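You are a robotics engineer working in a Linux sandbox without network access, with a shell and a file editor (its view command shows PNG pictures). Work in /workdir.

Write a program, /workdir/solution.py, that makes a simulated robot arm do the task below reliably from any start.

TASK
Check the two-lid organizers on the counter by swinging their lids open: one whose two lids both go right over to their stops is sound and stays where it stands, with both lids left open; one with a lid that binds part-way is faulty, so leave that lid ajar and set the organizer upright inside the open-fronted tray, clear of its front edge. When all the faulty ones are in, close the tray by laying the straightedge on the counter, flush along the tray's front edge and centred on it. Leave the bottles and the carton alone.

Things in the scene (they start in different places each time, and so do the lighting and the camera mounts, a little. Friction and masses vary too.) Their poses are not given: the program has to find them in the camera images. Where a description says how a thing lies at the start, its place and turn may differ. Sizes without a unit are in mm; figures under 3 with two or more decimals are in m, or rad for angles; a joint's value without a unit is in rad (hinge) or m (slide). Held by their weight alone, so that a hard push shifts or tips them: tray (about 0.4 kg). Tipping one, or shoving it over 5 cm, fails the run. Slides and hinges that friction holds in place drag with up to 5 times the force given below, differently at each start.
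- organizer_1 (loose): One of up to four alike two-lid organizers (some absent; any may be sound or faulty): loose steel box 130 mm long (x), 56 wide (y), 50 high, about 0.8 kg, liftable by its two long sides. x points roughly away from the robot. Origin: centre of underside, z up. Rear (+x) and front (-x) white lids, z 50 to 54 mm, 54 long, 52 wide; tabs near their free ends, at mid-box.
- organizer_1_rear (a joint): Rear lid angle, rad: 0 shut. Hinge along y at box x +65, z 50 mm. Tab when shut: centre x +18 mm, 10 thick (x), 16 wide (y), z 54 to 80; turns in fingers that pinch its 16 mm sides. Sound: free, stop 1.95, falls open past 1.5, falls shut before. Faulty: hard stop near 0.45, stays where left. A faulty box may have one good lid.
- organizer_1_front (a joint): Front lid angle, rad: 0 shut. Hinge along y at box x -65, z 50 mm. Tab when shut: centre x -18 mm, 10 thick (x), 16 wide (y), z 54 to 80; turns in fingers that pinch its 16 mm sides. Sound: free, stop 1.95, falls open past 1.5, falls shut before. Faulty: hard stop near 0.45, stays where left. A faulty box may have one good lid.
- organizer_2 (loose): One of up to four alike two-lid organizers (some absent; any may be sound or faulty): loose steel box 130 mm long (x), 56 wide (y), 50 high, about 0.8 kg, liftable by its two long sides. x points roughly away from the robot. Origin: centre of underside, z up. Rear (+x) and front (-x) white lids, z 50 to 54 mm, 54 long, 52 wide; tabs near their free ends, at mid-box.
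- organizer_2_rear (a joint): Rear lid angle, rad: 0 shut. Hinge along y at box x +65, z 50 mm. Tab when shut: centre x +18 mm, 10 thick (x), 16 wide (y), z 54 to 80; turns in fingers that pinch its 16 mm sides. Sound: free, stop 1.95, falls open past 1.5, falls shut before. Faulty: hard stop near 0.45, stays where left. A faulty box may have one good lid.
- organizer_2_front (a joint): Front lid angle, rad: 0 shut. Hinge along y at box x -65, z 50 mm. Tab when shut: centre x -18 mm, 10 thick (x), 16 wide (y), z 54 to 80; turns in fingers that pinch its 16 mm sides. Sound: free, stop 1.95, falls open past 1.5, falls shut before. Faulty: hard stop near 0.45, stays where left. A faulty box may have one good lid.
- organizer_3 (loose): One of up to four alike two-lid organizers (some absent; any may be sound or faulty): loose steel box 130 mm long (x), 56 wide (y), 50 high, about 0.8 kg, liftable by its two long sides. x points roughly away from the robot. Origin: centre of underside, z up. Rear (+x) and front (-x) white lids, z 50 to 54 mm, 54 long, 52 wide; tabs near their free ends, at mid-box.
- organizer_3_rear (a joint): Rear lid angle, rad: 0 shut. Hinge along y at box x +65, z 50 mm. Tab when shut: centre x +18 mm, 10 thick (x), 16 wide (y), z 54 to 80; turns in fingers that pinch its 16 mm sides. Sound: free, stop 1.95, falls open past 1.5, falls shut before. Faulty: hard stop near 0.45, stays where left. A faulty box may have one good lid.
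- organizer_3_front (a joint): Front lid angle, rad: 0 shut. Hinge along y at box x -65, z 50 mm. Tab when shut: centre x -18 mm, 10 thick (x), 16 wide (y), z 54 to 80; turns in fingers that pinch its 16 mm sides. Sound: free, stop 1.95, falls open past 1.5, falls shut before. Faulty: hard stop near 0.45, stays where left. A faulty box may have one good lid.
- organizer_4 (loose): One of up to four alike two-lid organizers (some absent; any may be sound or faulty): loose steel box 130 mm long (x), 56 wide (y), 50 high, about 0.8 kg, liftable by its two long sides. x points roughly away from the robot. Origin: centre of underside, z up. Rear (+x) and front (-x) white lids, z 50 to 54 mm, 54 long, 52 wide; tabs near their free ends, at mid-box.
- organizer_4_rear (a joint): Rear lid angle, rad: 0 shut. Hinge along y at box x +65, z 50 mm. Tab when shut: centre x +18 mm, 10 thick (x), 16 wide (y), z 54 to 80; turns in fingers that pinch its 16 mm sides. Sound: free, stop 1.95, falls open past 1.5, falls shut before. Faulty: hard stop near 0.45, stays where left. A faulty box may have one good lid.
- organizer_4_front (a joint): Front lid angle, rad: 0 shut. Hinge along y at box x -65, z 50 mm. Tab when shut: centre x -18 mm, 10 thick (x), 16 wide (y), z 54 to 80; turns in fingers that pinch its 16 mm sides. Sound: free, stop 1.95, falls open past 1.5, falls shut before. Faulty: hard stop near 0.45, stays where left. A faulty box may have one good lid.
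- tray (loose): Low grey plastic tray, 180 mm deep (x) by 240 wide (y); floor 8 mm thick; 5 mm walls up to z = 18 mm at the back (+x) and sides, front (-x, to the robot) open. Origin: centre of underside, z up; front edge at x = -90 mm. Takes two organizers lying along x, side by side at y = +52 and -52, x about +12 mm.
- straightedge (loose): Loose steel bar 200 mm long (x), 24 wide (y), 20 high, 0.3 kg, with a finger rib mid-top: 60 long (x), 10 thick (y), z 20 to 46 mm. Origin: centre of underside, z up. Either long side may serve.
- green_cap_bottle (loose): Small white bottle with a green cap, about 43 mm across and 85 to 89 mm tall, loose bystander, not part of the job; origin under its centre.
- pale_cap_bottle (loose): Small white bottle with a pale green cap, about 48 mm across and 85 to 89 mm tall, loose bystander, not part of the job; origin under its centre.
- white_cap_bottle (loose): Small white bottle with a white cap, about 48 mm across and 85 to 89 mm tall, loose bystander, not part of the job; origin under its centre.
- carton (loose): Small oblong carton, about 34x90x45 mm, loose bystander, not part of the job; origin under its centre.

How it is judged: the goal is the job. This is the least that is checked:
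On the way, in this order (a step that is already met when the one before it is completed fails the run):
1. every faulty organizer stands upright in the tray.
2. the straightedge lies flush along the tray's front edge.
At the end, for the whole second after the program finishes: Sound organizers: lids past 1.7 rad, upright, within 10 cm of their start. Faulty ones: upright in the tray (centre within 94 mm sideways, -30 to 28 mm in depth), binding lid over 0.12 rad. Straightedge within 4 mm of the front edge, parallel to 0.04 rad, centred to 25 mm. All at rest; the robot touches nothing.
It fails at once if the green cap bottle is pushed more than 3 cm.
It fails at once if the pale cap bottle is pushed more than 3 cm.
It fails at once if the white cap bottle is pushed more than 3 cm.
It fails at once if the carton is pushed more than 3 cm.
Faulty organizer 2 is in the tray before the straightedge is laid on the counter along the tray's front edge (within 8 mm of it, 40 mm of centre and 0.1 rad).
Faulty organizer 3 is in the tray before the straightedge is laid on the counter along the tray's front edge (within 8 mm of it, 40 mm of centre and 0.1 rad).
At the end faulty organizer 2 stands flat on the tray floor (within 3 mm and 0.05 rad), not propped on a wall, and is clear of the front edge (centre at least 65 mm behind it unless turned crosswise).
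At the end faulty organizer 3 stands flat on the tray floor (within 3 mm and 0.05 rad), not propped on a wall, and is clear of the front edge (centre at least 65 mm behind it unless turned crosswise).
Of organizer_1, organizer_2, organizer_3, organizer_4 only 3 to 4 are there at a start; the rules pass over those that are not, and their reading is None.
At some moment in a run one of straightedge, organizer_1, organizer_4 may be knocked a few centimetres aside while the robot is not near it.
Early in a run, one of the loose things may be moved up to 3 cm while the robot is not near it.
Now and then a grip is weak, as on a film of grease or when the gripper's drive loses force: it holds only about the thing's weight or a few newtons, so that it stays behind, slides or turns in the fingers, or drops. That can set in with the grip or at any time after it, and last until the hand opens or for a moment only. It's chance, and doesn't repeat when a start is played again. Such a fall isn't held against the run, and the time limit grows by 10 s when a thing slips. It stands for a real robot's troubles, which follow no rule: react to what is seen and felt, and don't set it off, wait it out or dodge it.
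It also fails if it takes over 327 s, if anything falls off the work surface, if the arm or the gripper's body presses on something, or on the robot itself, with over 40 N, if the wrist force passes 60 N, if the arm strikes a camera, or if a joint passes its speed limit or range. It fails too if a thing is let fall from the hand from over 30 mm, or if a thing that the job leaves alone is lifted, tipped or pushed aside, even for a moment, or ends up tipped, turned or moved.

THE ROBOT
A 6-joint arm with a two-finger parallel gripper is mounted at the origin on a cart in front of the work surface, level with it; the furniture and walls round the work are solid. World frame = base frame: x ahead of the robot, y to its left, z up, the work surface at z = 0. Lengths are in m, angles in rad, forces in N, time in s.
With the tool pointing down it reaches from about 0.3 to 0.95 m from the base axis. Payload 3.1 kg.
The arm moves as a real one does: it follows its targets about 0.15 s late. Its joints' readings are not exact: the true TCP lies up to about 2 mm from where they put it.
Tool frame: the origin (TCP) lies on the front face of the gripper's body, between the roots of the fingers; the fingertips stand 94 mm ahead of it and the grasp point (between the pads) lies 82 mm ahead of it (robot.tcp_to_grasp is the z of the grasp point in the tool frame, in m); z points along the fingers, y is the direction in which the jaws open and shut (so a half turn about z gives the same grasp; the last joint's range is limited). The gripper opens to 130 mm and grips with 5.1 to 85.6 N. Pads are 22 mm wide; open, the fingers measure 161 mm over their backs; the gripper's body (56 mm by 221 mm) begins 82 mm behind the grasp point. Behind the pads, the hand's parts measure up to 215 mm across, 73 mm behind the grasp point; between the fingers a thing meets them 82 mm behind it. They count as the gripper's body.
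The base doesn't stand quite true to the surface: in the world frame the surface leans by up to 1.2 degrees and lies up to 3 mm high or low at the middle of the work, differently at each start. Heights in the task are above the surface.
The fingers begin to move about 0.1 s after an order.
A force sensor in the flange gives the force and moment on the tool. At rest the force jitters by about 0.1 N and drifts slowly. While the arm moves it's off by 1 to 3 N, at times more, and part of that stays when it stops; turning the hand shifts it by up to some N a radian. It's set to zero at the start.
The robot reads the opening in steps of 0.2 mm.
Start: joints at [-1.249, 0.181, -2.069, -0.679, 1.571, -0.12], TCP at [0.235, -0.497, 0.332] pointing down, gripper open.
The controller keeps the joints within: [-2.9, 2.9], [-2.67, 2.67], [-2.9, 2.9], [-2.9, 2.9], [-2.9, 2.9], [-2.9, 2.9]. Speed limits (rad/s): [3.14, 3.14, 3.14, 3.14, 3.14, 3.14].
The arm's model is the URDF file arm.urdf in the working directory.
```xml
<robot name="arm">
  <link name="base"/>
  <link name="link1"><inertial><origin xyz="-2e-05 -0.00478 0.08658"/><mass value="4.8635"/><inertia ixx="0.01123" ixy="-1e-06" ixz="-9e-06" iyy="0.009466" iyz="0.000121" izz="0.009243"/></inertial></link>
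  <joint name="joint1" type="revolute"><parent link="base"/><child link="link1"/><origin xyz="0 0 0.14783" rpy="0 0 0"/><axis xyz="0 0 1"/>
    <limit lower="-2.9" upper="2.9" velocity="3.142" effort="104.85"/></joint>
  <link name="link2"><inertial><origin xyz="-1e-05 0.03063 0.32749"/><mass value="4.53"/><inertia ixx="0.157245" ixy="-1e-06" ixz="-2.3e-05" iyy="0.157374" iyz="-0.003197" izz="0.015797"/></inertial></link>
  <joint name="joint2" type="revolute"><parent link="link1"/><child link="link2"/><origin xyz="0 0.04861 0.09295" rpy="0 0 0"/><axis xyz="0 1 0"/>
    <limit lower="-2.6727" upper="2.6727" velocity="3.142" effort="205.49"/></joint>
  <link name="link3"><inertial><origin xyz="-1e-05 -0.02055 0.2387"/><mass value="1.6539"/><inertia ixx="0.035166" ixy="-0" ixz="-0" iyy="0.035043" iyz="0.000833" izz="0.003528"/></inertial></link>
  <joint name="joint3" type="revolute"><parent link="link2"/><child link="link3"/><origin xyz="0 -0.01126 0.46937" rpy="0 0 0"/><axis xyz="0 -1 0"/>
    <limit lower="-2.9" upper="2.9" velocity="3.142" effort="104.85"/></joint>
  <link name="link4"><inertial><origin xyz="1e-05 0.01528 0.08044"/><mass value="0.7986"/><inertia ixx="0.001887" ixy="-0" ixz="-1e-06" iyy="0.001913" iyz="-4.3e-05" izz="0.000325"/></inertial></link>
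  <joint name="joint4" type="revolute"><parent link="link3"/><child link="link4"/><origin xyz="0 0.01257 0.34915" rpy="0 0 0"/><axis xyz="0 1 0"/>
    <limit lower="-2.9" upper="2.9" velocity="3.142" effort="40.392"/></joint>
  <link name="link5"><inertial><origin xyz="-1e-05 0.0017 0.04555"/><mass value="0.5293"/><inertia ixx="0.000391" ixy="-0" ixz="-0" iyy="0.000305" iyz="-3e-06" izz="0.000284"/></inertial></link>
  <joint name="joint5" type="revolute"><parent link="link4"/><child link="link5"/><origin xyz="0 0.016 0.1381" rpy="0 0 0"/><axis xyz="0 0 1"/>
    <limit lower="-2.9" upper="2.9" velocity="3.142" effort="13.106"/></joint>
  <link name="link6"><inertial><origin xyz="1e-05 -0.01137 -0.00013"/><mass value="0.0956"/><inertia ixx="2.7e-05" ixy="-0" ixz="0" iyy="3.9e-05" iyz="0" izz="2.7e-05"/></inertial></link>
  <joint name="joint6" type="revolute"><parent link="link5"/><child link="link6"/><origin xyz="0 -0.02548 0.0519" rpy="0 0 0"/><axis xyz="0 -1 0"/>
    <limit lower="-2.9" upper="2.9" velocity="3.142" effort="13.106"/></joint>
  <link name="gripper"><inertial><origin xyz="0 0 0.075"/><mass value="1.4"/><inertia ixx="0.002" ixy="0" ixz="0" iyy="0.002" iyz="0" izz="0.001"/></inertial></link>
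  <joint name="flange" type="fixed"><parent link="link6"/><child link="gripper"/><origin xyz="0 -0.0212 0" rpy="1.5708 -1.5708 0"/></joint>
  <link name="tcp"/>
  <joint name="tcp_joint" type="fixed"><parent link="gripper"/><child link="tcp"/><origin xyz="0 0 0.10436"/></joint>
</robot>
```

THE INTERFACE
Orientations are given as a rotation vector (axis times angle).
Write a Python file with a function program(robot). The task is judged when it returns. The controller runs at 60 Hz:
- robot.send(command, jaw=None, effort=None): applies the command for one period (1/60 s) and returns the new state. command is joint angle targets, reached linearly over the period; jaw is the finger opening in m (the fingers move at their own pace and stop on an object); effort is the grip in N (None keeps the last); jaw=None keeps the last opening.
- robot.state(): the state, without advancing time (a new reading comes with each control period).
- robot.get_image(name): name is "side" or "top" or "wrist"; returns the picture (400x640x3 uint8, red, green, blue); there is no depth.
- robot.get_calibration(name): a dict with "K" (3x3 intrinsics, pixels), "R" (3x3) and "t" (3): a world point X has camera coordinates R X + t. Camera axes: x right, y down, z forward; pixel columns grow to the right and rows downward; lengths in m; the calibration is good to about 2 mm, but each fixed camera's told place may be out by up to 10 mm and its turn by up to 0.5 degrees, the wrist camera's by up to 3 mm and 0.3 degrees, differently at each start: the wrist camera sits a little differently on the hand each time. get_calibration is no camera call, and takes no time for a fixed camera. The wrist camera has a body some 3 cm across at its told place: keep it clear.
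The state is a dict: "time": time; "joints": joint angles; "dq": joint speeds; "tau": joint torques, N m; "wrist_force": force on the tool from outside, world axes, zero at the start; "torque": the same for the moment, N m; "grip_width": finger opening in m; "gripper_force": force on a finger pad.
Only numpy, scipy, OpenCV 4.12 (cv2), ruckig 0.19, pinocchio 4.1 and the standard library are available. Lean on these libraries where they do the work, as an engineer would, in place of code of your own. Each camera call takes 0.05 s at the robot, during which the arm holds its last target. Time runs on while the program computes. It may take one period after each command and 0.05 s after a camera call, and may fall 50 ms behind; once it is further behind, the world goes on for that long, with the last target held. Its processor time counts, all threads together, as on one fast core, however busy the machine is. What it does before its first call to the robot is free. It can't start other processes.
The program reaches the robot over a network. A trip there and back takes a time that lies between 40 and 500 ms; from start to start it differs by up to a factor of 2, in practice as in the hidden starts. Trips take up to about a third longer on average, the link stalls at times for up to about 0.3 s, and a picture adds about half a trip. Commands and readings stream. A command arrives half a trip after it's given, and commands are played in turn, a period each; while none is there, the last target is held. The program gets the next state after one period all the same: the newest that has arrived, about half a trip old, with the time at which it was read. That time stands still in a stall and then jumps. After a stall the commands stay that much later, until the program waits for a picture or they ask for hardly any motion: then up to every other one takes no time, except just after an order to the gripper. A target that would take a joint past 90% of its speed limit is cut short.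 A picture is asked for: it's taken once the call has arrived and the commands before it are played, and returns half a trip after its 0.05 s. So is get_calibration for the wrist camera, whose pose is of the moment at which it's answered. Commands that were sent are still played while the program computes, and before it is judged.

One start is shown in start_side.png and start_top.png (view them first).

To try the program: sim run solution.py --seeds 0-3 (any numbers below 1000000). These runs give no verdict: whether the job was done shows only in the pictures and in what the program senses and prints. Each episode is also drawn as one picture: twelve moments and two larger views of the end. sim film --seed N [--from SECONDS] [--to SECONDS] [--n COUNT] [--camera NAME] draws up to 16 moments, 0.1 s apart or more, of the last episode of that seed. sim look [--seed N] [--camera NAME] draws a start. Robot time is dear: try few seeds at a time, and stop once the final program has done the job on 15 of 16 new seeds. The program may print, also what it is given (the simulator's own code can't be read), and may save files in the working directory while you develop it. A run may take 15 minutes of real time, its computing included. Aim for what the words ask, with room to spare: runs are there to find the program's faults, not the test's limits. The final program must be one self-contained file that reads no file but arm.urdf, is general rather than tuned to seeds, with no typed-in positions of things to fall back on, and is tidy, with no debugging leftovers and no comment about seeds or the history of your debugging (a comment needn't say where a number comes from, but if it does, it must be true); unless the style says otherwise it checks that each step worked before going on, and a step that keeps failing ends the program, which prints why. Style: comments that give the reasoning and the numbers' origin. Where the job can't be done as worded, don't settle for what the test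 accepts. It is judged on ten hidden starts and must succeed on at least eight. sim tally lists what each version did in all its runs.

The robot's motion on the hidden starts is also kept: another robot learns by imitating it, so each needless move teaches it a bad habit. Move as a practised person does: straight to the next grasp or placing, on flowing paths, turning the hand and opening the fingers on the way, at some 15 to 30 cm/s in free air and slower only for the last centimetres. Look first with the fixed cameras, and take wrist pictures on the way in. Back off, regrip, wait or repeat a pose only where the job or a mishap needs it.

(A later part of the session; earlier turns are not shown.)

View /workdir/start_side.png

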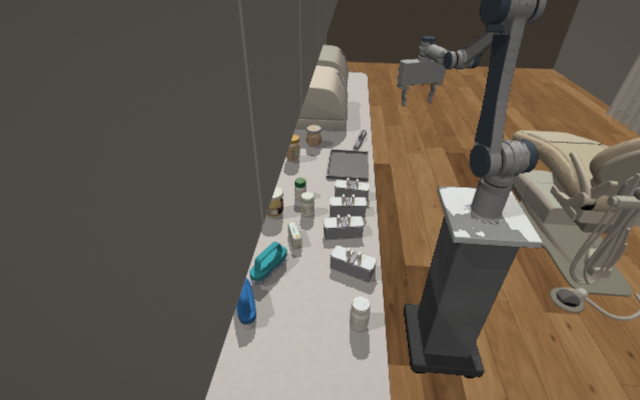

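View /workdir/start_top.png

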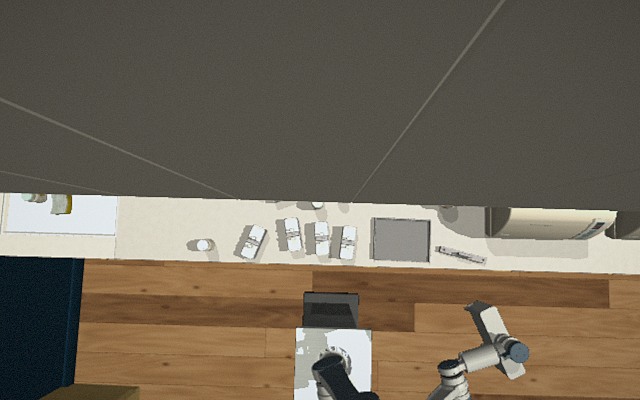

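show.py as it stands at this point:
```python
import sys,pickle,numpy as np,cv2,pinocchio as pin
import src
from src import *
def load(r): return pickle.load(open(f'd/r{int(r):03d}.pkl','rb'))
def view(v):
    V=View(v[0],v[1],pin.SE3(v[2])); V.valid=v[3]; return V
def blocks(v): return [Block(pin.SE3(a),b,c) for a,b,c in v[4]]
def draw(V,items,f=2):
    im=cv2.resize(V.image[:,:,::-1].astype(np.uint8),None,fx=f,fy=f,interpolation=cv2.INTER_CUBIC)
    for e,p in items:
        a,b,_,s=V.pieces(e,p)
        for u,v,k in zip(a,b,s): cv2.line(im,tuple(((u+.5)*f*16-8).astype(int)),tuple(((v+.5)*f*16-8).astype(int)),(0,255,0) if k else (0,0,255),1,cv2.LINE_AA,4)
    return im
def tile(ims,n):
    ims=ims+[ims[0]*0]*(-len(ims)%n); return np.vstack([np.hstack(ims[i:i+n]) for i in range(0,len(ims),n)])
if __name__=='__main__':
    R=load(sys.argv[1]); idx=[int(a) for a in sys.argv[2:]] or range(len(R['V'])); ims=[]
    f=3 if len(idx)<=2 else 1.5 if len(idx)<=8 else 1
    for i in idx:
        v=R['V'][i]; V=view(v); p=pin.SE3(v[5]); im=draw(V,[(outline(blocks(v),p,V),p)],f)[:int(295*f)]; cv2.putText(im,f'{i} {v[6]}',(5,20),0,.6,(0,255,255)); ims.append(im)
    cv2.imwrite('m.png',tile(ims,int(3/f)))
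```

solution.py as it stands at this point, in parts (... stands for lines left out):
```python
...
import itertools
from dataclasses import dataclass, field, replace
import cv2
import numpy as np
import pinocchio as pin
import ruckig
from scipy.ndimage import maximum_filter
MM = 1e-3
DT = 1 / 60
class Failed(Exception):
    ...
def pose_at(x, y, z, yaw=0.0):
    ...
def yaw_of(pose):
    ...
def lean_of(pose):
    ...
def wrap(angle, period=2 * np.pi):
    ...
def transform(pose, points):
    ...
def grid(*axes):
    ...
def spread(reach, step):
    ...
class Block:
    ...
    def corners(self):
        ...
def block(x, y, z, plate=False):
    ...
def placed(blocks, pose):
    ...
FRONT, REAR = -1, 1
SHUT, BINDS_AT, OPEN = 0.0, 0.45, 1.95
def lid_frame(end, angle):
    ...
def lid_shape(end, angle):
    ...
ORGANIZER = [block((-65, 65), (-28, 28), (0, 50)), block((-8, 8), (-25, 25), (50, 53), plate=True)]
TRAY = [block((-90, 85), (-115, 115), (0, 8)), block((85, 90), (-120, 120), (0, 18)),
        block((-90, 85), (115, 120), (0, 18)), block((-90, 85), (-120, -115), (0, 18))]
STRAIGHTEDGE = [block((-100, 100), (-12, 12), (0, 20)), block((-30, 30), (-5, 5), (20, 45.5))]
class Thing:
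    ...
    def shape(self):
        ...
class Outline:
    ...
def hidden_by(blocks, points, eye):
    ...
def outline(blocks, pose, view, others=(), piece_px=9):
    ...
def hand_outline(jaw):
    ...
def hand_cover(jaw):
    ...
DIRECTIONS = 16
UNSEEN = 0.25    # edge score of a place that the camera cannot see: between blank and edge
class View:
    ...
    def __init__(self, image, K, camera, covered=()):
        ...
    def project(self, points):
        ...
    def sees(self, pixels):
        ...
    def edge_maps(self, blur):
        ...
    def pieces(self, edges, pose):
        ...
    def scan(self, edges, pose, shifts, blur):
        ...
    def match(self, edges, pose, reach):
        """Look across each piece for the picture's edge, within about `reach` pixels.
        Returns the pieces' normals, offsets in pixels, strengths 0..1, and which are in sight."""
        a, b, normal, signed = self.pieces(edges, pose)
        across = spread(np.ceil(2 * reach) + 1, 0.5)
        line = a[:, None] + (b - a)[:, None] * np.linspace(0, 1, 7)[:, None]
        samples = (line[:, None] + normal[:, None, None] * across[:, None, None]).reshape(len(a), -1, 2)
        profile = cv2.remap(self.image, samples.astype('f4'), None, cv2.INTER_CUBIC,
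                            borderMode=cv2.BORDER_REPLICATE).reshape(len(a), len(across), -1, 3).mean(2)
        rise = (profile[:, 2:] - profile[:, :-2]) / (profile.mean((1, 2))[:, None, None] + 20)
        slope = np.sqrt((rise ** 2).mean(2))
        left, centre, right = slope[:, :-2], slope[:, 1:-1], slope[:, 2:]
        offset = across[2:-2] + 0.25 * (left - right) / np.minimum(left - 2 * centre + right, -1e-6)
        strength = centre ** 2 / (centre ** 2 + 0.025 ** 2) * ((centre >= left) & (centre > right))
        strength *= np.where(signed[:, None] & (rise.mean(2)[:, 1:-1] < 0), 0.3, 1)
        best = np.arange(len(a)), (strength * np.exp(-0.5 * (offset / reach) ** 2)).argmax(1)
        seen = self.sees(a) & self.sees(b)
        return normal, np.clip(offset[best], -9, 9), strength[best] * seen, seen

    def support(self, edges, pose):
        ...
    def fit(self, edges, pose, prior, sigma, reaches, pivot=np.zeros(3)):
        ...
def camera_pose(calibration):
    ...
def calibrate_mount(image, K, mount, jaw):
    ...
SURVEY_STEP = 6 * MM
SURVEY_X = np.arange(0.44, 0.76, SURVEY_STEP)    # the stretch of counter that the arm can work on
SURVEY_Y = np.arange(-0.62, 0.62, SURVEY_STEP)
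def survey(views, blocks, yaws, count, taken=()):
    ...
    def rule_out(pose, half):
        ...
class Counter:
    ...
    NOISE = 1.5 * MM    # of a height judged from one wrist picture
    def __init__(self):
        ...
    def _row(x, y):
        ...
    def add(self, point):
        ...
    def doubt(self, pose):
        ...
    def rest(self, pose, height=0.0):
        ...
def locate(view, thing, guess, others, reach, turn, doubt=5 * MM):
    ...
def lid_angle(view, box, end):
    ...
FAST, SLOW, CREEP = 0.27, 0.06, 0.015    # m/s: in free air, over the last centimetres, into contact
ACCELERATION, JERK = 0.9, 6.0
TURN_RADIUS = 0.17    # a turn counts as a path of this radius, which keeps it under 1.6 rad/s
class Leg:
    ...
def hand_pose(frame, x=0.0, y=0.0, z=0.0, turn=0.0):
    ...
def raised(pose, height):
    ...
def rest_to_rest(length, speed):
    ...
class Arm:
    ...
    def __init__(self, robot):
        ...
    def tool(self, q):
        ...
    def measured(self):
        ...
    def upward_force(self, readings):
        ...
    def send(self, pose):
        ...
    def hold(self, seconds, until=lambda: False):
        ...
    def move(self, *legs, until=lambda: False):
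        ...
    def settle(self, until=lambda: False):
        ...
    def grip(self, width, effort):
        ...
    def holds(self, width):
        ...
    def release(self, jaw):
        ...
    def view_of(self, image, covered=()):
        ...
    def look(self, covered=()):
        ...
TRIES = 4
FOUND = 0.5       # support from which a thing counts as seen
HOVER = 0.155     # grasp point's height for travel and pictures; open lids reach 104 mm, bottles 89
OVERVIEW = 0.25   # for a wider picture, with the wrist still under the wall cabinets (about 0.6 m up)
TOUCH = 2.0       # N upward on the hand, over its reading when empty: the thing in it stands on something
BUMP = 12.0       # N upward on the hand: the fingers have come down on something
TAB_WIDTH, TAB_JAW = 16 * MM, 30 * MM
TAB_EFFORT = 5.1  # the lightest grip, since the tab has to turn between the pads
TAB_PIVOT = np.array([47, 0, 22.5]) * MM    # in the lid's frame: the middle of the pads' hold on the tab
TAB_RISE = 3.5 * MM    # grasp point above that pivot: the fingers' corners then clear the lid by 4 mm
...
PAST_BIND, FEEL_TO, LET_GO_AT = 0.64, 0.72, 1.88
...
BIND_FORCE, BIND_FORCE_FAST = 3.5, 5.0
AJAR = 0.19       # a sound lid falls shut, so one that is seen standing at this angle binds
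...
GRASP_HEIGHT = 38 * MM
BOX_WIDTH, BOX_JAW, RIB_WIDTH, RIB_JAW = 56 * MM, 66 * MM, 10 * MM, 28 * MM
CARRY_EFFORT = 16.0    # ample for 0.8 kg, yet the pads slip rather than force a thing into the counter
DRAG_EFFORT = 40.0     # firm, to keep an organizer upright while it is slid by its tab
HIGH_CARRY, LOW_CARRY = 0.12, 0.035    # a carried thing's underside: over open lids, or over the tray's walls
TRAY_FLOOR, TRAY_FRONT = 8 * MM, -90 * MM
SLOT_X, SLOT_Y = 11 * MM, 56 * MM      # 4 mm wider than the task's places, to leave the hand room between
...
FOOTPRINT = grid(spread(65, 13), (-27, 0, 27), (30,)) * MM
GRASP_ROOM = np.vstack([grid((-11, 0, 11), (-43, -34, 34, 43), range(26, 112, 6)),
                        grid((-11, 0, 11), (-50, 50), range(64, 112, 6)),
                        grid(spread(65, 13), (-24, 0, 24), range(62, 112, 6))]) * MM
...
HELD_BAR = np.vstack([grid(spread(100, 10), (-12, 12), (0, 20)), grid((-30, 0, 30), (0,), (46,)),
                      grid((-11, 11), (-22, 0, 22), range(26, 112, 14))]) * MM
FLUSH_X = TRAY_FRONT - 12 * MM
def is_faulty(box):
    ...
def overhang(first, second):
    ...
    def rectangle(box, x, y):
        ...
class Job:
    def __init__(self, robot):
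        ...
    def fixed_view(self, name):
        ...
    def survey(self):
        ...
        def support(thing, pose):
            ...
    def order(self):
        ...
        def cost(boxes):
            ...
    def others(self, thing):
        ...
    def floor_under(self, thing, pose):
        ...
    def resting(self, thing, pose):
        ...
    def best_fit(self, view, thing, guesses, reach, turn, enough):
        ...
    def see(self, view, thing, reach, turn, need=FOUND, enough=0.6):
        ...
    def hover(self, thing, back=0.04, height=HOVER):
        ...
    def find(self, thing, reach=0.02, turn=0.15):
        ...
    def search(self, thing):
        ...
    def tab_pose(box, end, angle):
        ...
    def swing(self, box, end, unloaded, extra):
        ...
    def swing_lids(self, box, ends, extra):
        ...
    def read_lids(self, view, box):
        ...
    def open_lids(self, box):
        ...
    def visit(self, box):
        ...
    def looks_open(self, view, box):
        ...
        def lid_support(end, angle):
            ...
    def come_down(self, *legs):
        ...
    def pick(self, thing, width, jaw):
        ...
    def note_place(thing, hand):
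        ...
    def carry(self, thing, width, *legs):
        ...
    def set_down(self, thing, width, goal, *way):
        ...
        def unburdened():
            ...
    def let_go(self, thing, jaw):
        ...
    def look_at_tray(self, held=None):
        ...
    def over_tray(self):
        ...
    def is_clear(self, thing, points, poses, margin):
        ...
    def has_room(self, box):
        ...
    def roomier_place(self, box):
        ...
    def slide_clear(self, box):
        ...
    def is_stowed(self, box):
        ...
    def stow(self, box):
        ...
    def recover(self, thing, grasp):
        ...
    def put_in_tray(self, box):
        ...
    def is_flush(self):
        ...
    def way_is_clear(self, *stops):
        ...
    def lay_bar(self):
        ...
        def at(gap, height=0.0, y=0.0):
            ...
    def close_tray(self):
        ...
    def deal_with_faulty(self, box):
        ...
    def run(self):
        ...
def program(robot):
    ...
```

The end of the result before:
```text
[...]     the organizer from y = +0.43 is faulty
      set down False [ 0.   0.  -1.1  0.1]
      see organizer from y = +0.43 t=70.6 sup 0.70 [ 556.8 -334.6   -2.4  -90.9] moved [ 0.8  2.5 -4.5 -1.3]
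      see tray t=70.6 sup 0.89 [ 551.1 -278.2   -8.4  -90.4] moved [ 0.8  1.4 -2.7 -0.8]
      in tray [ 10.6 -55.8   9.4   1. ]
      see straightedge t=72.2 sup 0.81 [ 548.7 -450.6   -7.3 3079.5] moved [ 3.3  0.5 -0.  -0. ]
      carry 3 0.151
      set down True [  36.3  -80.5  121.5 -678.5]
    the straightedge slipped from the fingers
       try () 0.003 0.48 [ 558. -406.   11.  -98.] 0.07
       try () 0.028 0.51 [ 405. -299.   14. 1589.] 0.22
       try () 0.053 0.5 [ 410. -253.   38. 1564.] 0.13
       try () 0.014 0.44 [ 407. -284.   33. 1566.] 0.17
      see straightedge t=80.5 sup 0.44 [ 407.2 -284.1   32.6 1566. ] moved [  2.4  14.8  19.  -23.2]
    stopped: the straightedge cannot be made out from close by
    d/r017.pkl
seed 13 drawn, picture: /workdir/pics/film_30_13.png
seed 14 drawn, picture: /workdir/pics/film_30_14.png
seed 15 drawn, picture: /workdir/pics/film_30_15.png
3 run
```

```bash
cd /workdir; python3 - <<'E'
from show import *
ims=[]
def add(r,sel):
    R=load(r)
    for i,v in enumerate(R['V']):
        if sel(i,v,R):
            V=view(v);p=pin.SE3(v[5]); ims.append(draw(V,[(outline(blocks(v),p,V),p)],1.5)[:442])
add(19,lambda i,v,R:v[6]=='search');add(17,lambda i,v,R:v[6]=='search' and i>10)
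add(19,lambda i,v,R:i in(12,))
add(18,lambda i,v,R:i in(10,11,12,13))
cv2.imwrite('m.png',tile(ims,2))
E
```

View /workdir/m.png

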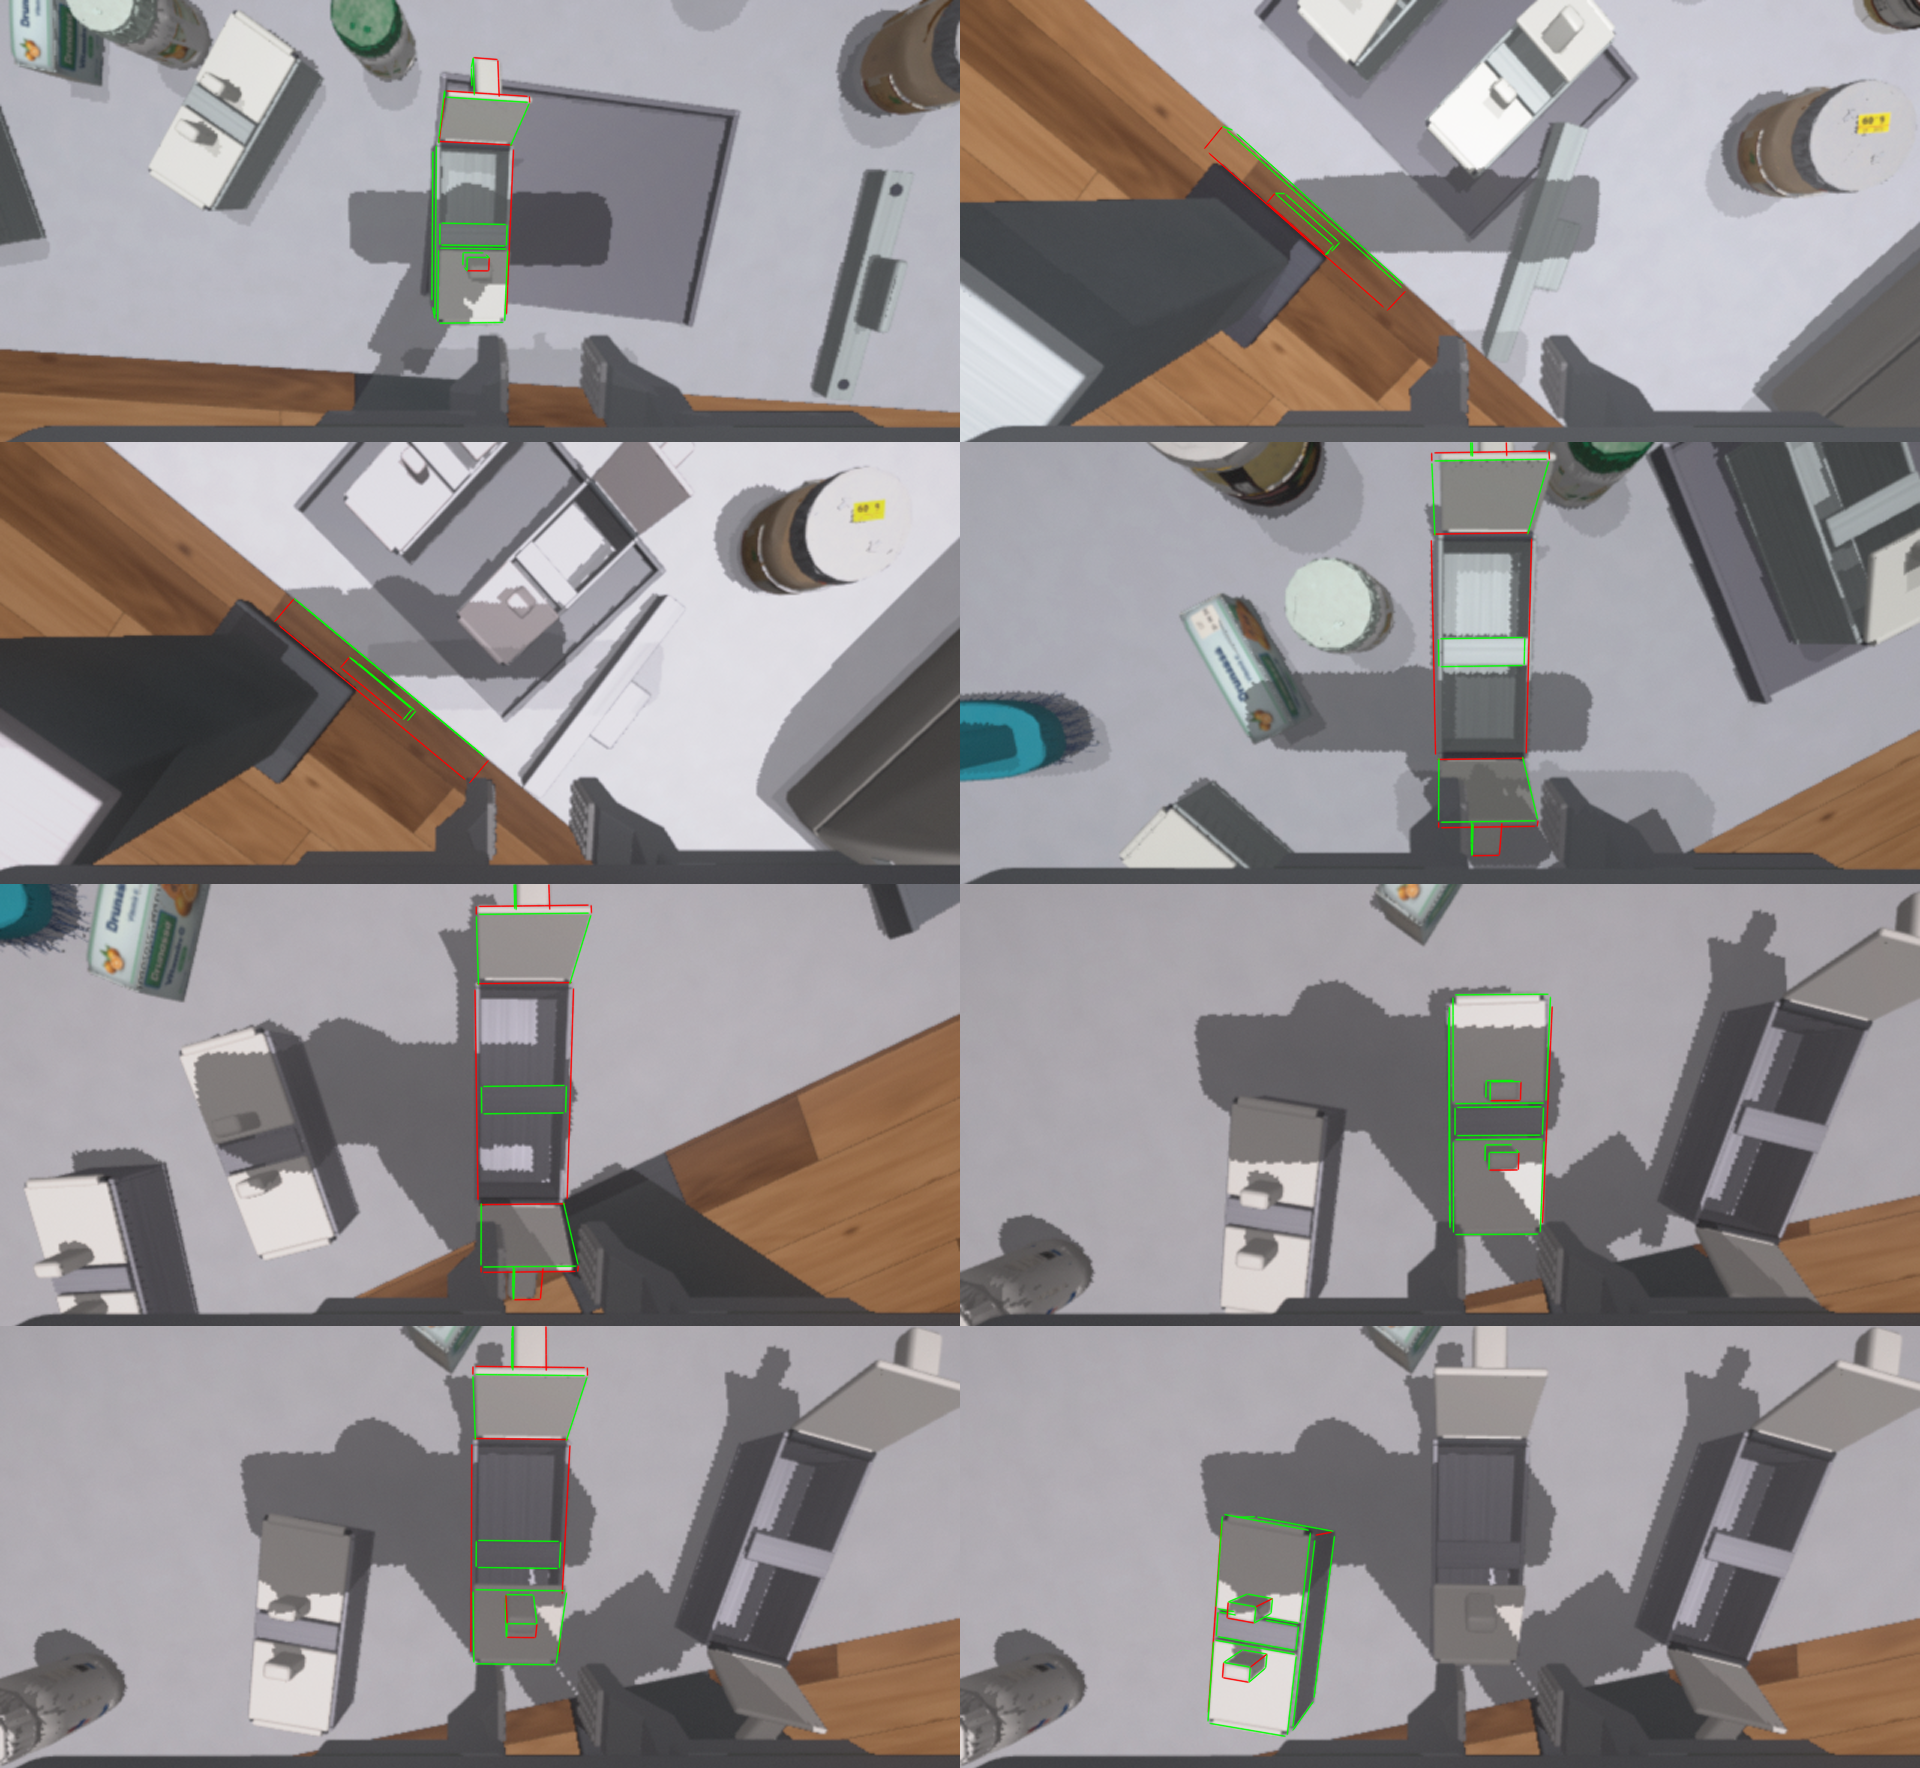

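```bash
cd /workdir; cat > a9.py <<'E'
import sys,pickle,glob,numpy as np,pinocchio as pin,types
txt=open('src.py').read()
for c in (0.025,0.015,0.01):
    m=types.ModuleType('m'); sys.modules['m']=m; exec(txt.replace('0.025 ** 2',f'{c} ** 2'),m.__dict__)
    S={}; rng=np.random.default_rng(0)
    for r in (4,5,6,7,9,10,11,13,18,19):
        R=pickle.load(open(f'd/r{r:03d}.pkl','rb'))
        for v in R['V'][:22]:
            if v[6]=='search':continue
            V=m.View(v[0],v[1],pin.SE3(v[2])); V.valid=v[3]; B=[m.Block(pin.SE3(a),b,k) for a,b,k in v[4]]; p=pin.SE3(v[5]); e=m.outline(B,p,V)
            if V.match(e,p,1)[3].mean()<.6: continue
            n=v[6][4:8]; S.setdefault(n,[]).append(V.support(e,p))
            f=[]
            for d in ((.03,0),(-.035,0),(0,.03),(0,-.05),(.06,0)):
                q=p*m.pose_at(*d,0); e=m.outline(B,q,V); f.append(V.support(e,V.fit(e,q,q,[1,1,.003,.008,.008,1],(2.5,2,1.4,1,1))))
            S.setdefault(n+' false',[]).append(max(f))
    for k,a in S.items(): print(c,k,len(a),np.round(np.percentile(a,[0,3,10,50,90,100]),2))
E
OMP_NUM_THREADS=1 python3 a9.py
```

```text
0.025 orga 111 [0.56 0.58 0.65 0.77 0.83 0.87]
0.025 orga false 111 [0.33 0.33 0.35 0.41 0.49 0.58]
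0.025 tray 39 [0.62 0.68 0.72 0.84 0.92 0.95]
0.025 tray false 39 [0.42 0.42 0.44 0.56 0.63 0.69]
0.025 stra 19 [0.66 0.68 0.71 0.79 0.85 0.89]
0.025 stra false 19 [0.57 0.57 0.59 0.66 0.71 0.74]
0.015 orga 111 [0.6  0.63 0.7  0.81 0.87 0.9 ]
0.015 orga false 111 [0.35 0.36 0.38 0.45 0.52 0.62]
0.015 tray 39 [0.66 0.7  0.75 0.86 0.93 0.96]
0.015 tray false 39 [0.45 0.46 0.47 0.58 0.65 0.7 ]
0.015 stra 19 [0.68 0.71 0.75 0.83 0.89 0.91]
0.015 stra false 19 [0.6  0.62 0.64 0.7  0.75 0.77]
0.01 orga 111 [0.61 0.65 0.73 0.82 0.88 0.92]
0.01 orga false 111 [0.39 0.39 0.41 0.48 0.56 0.63]
0.01 tray 39 [0.68 0.71 0.76 0.87 0.94 0.96]
0.01 tray false 39 [0.49 0.5  0.51 0.6  0.66 0.72]
0.01 stra 19 [0.69 0.72 0.77 0.83 0.91 0.91]
0.01 stra false 19 [0.62 0.65 0.67 0.73 0.77 0.8 ]
```

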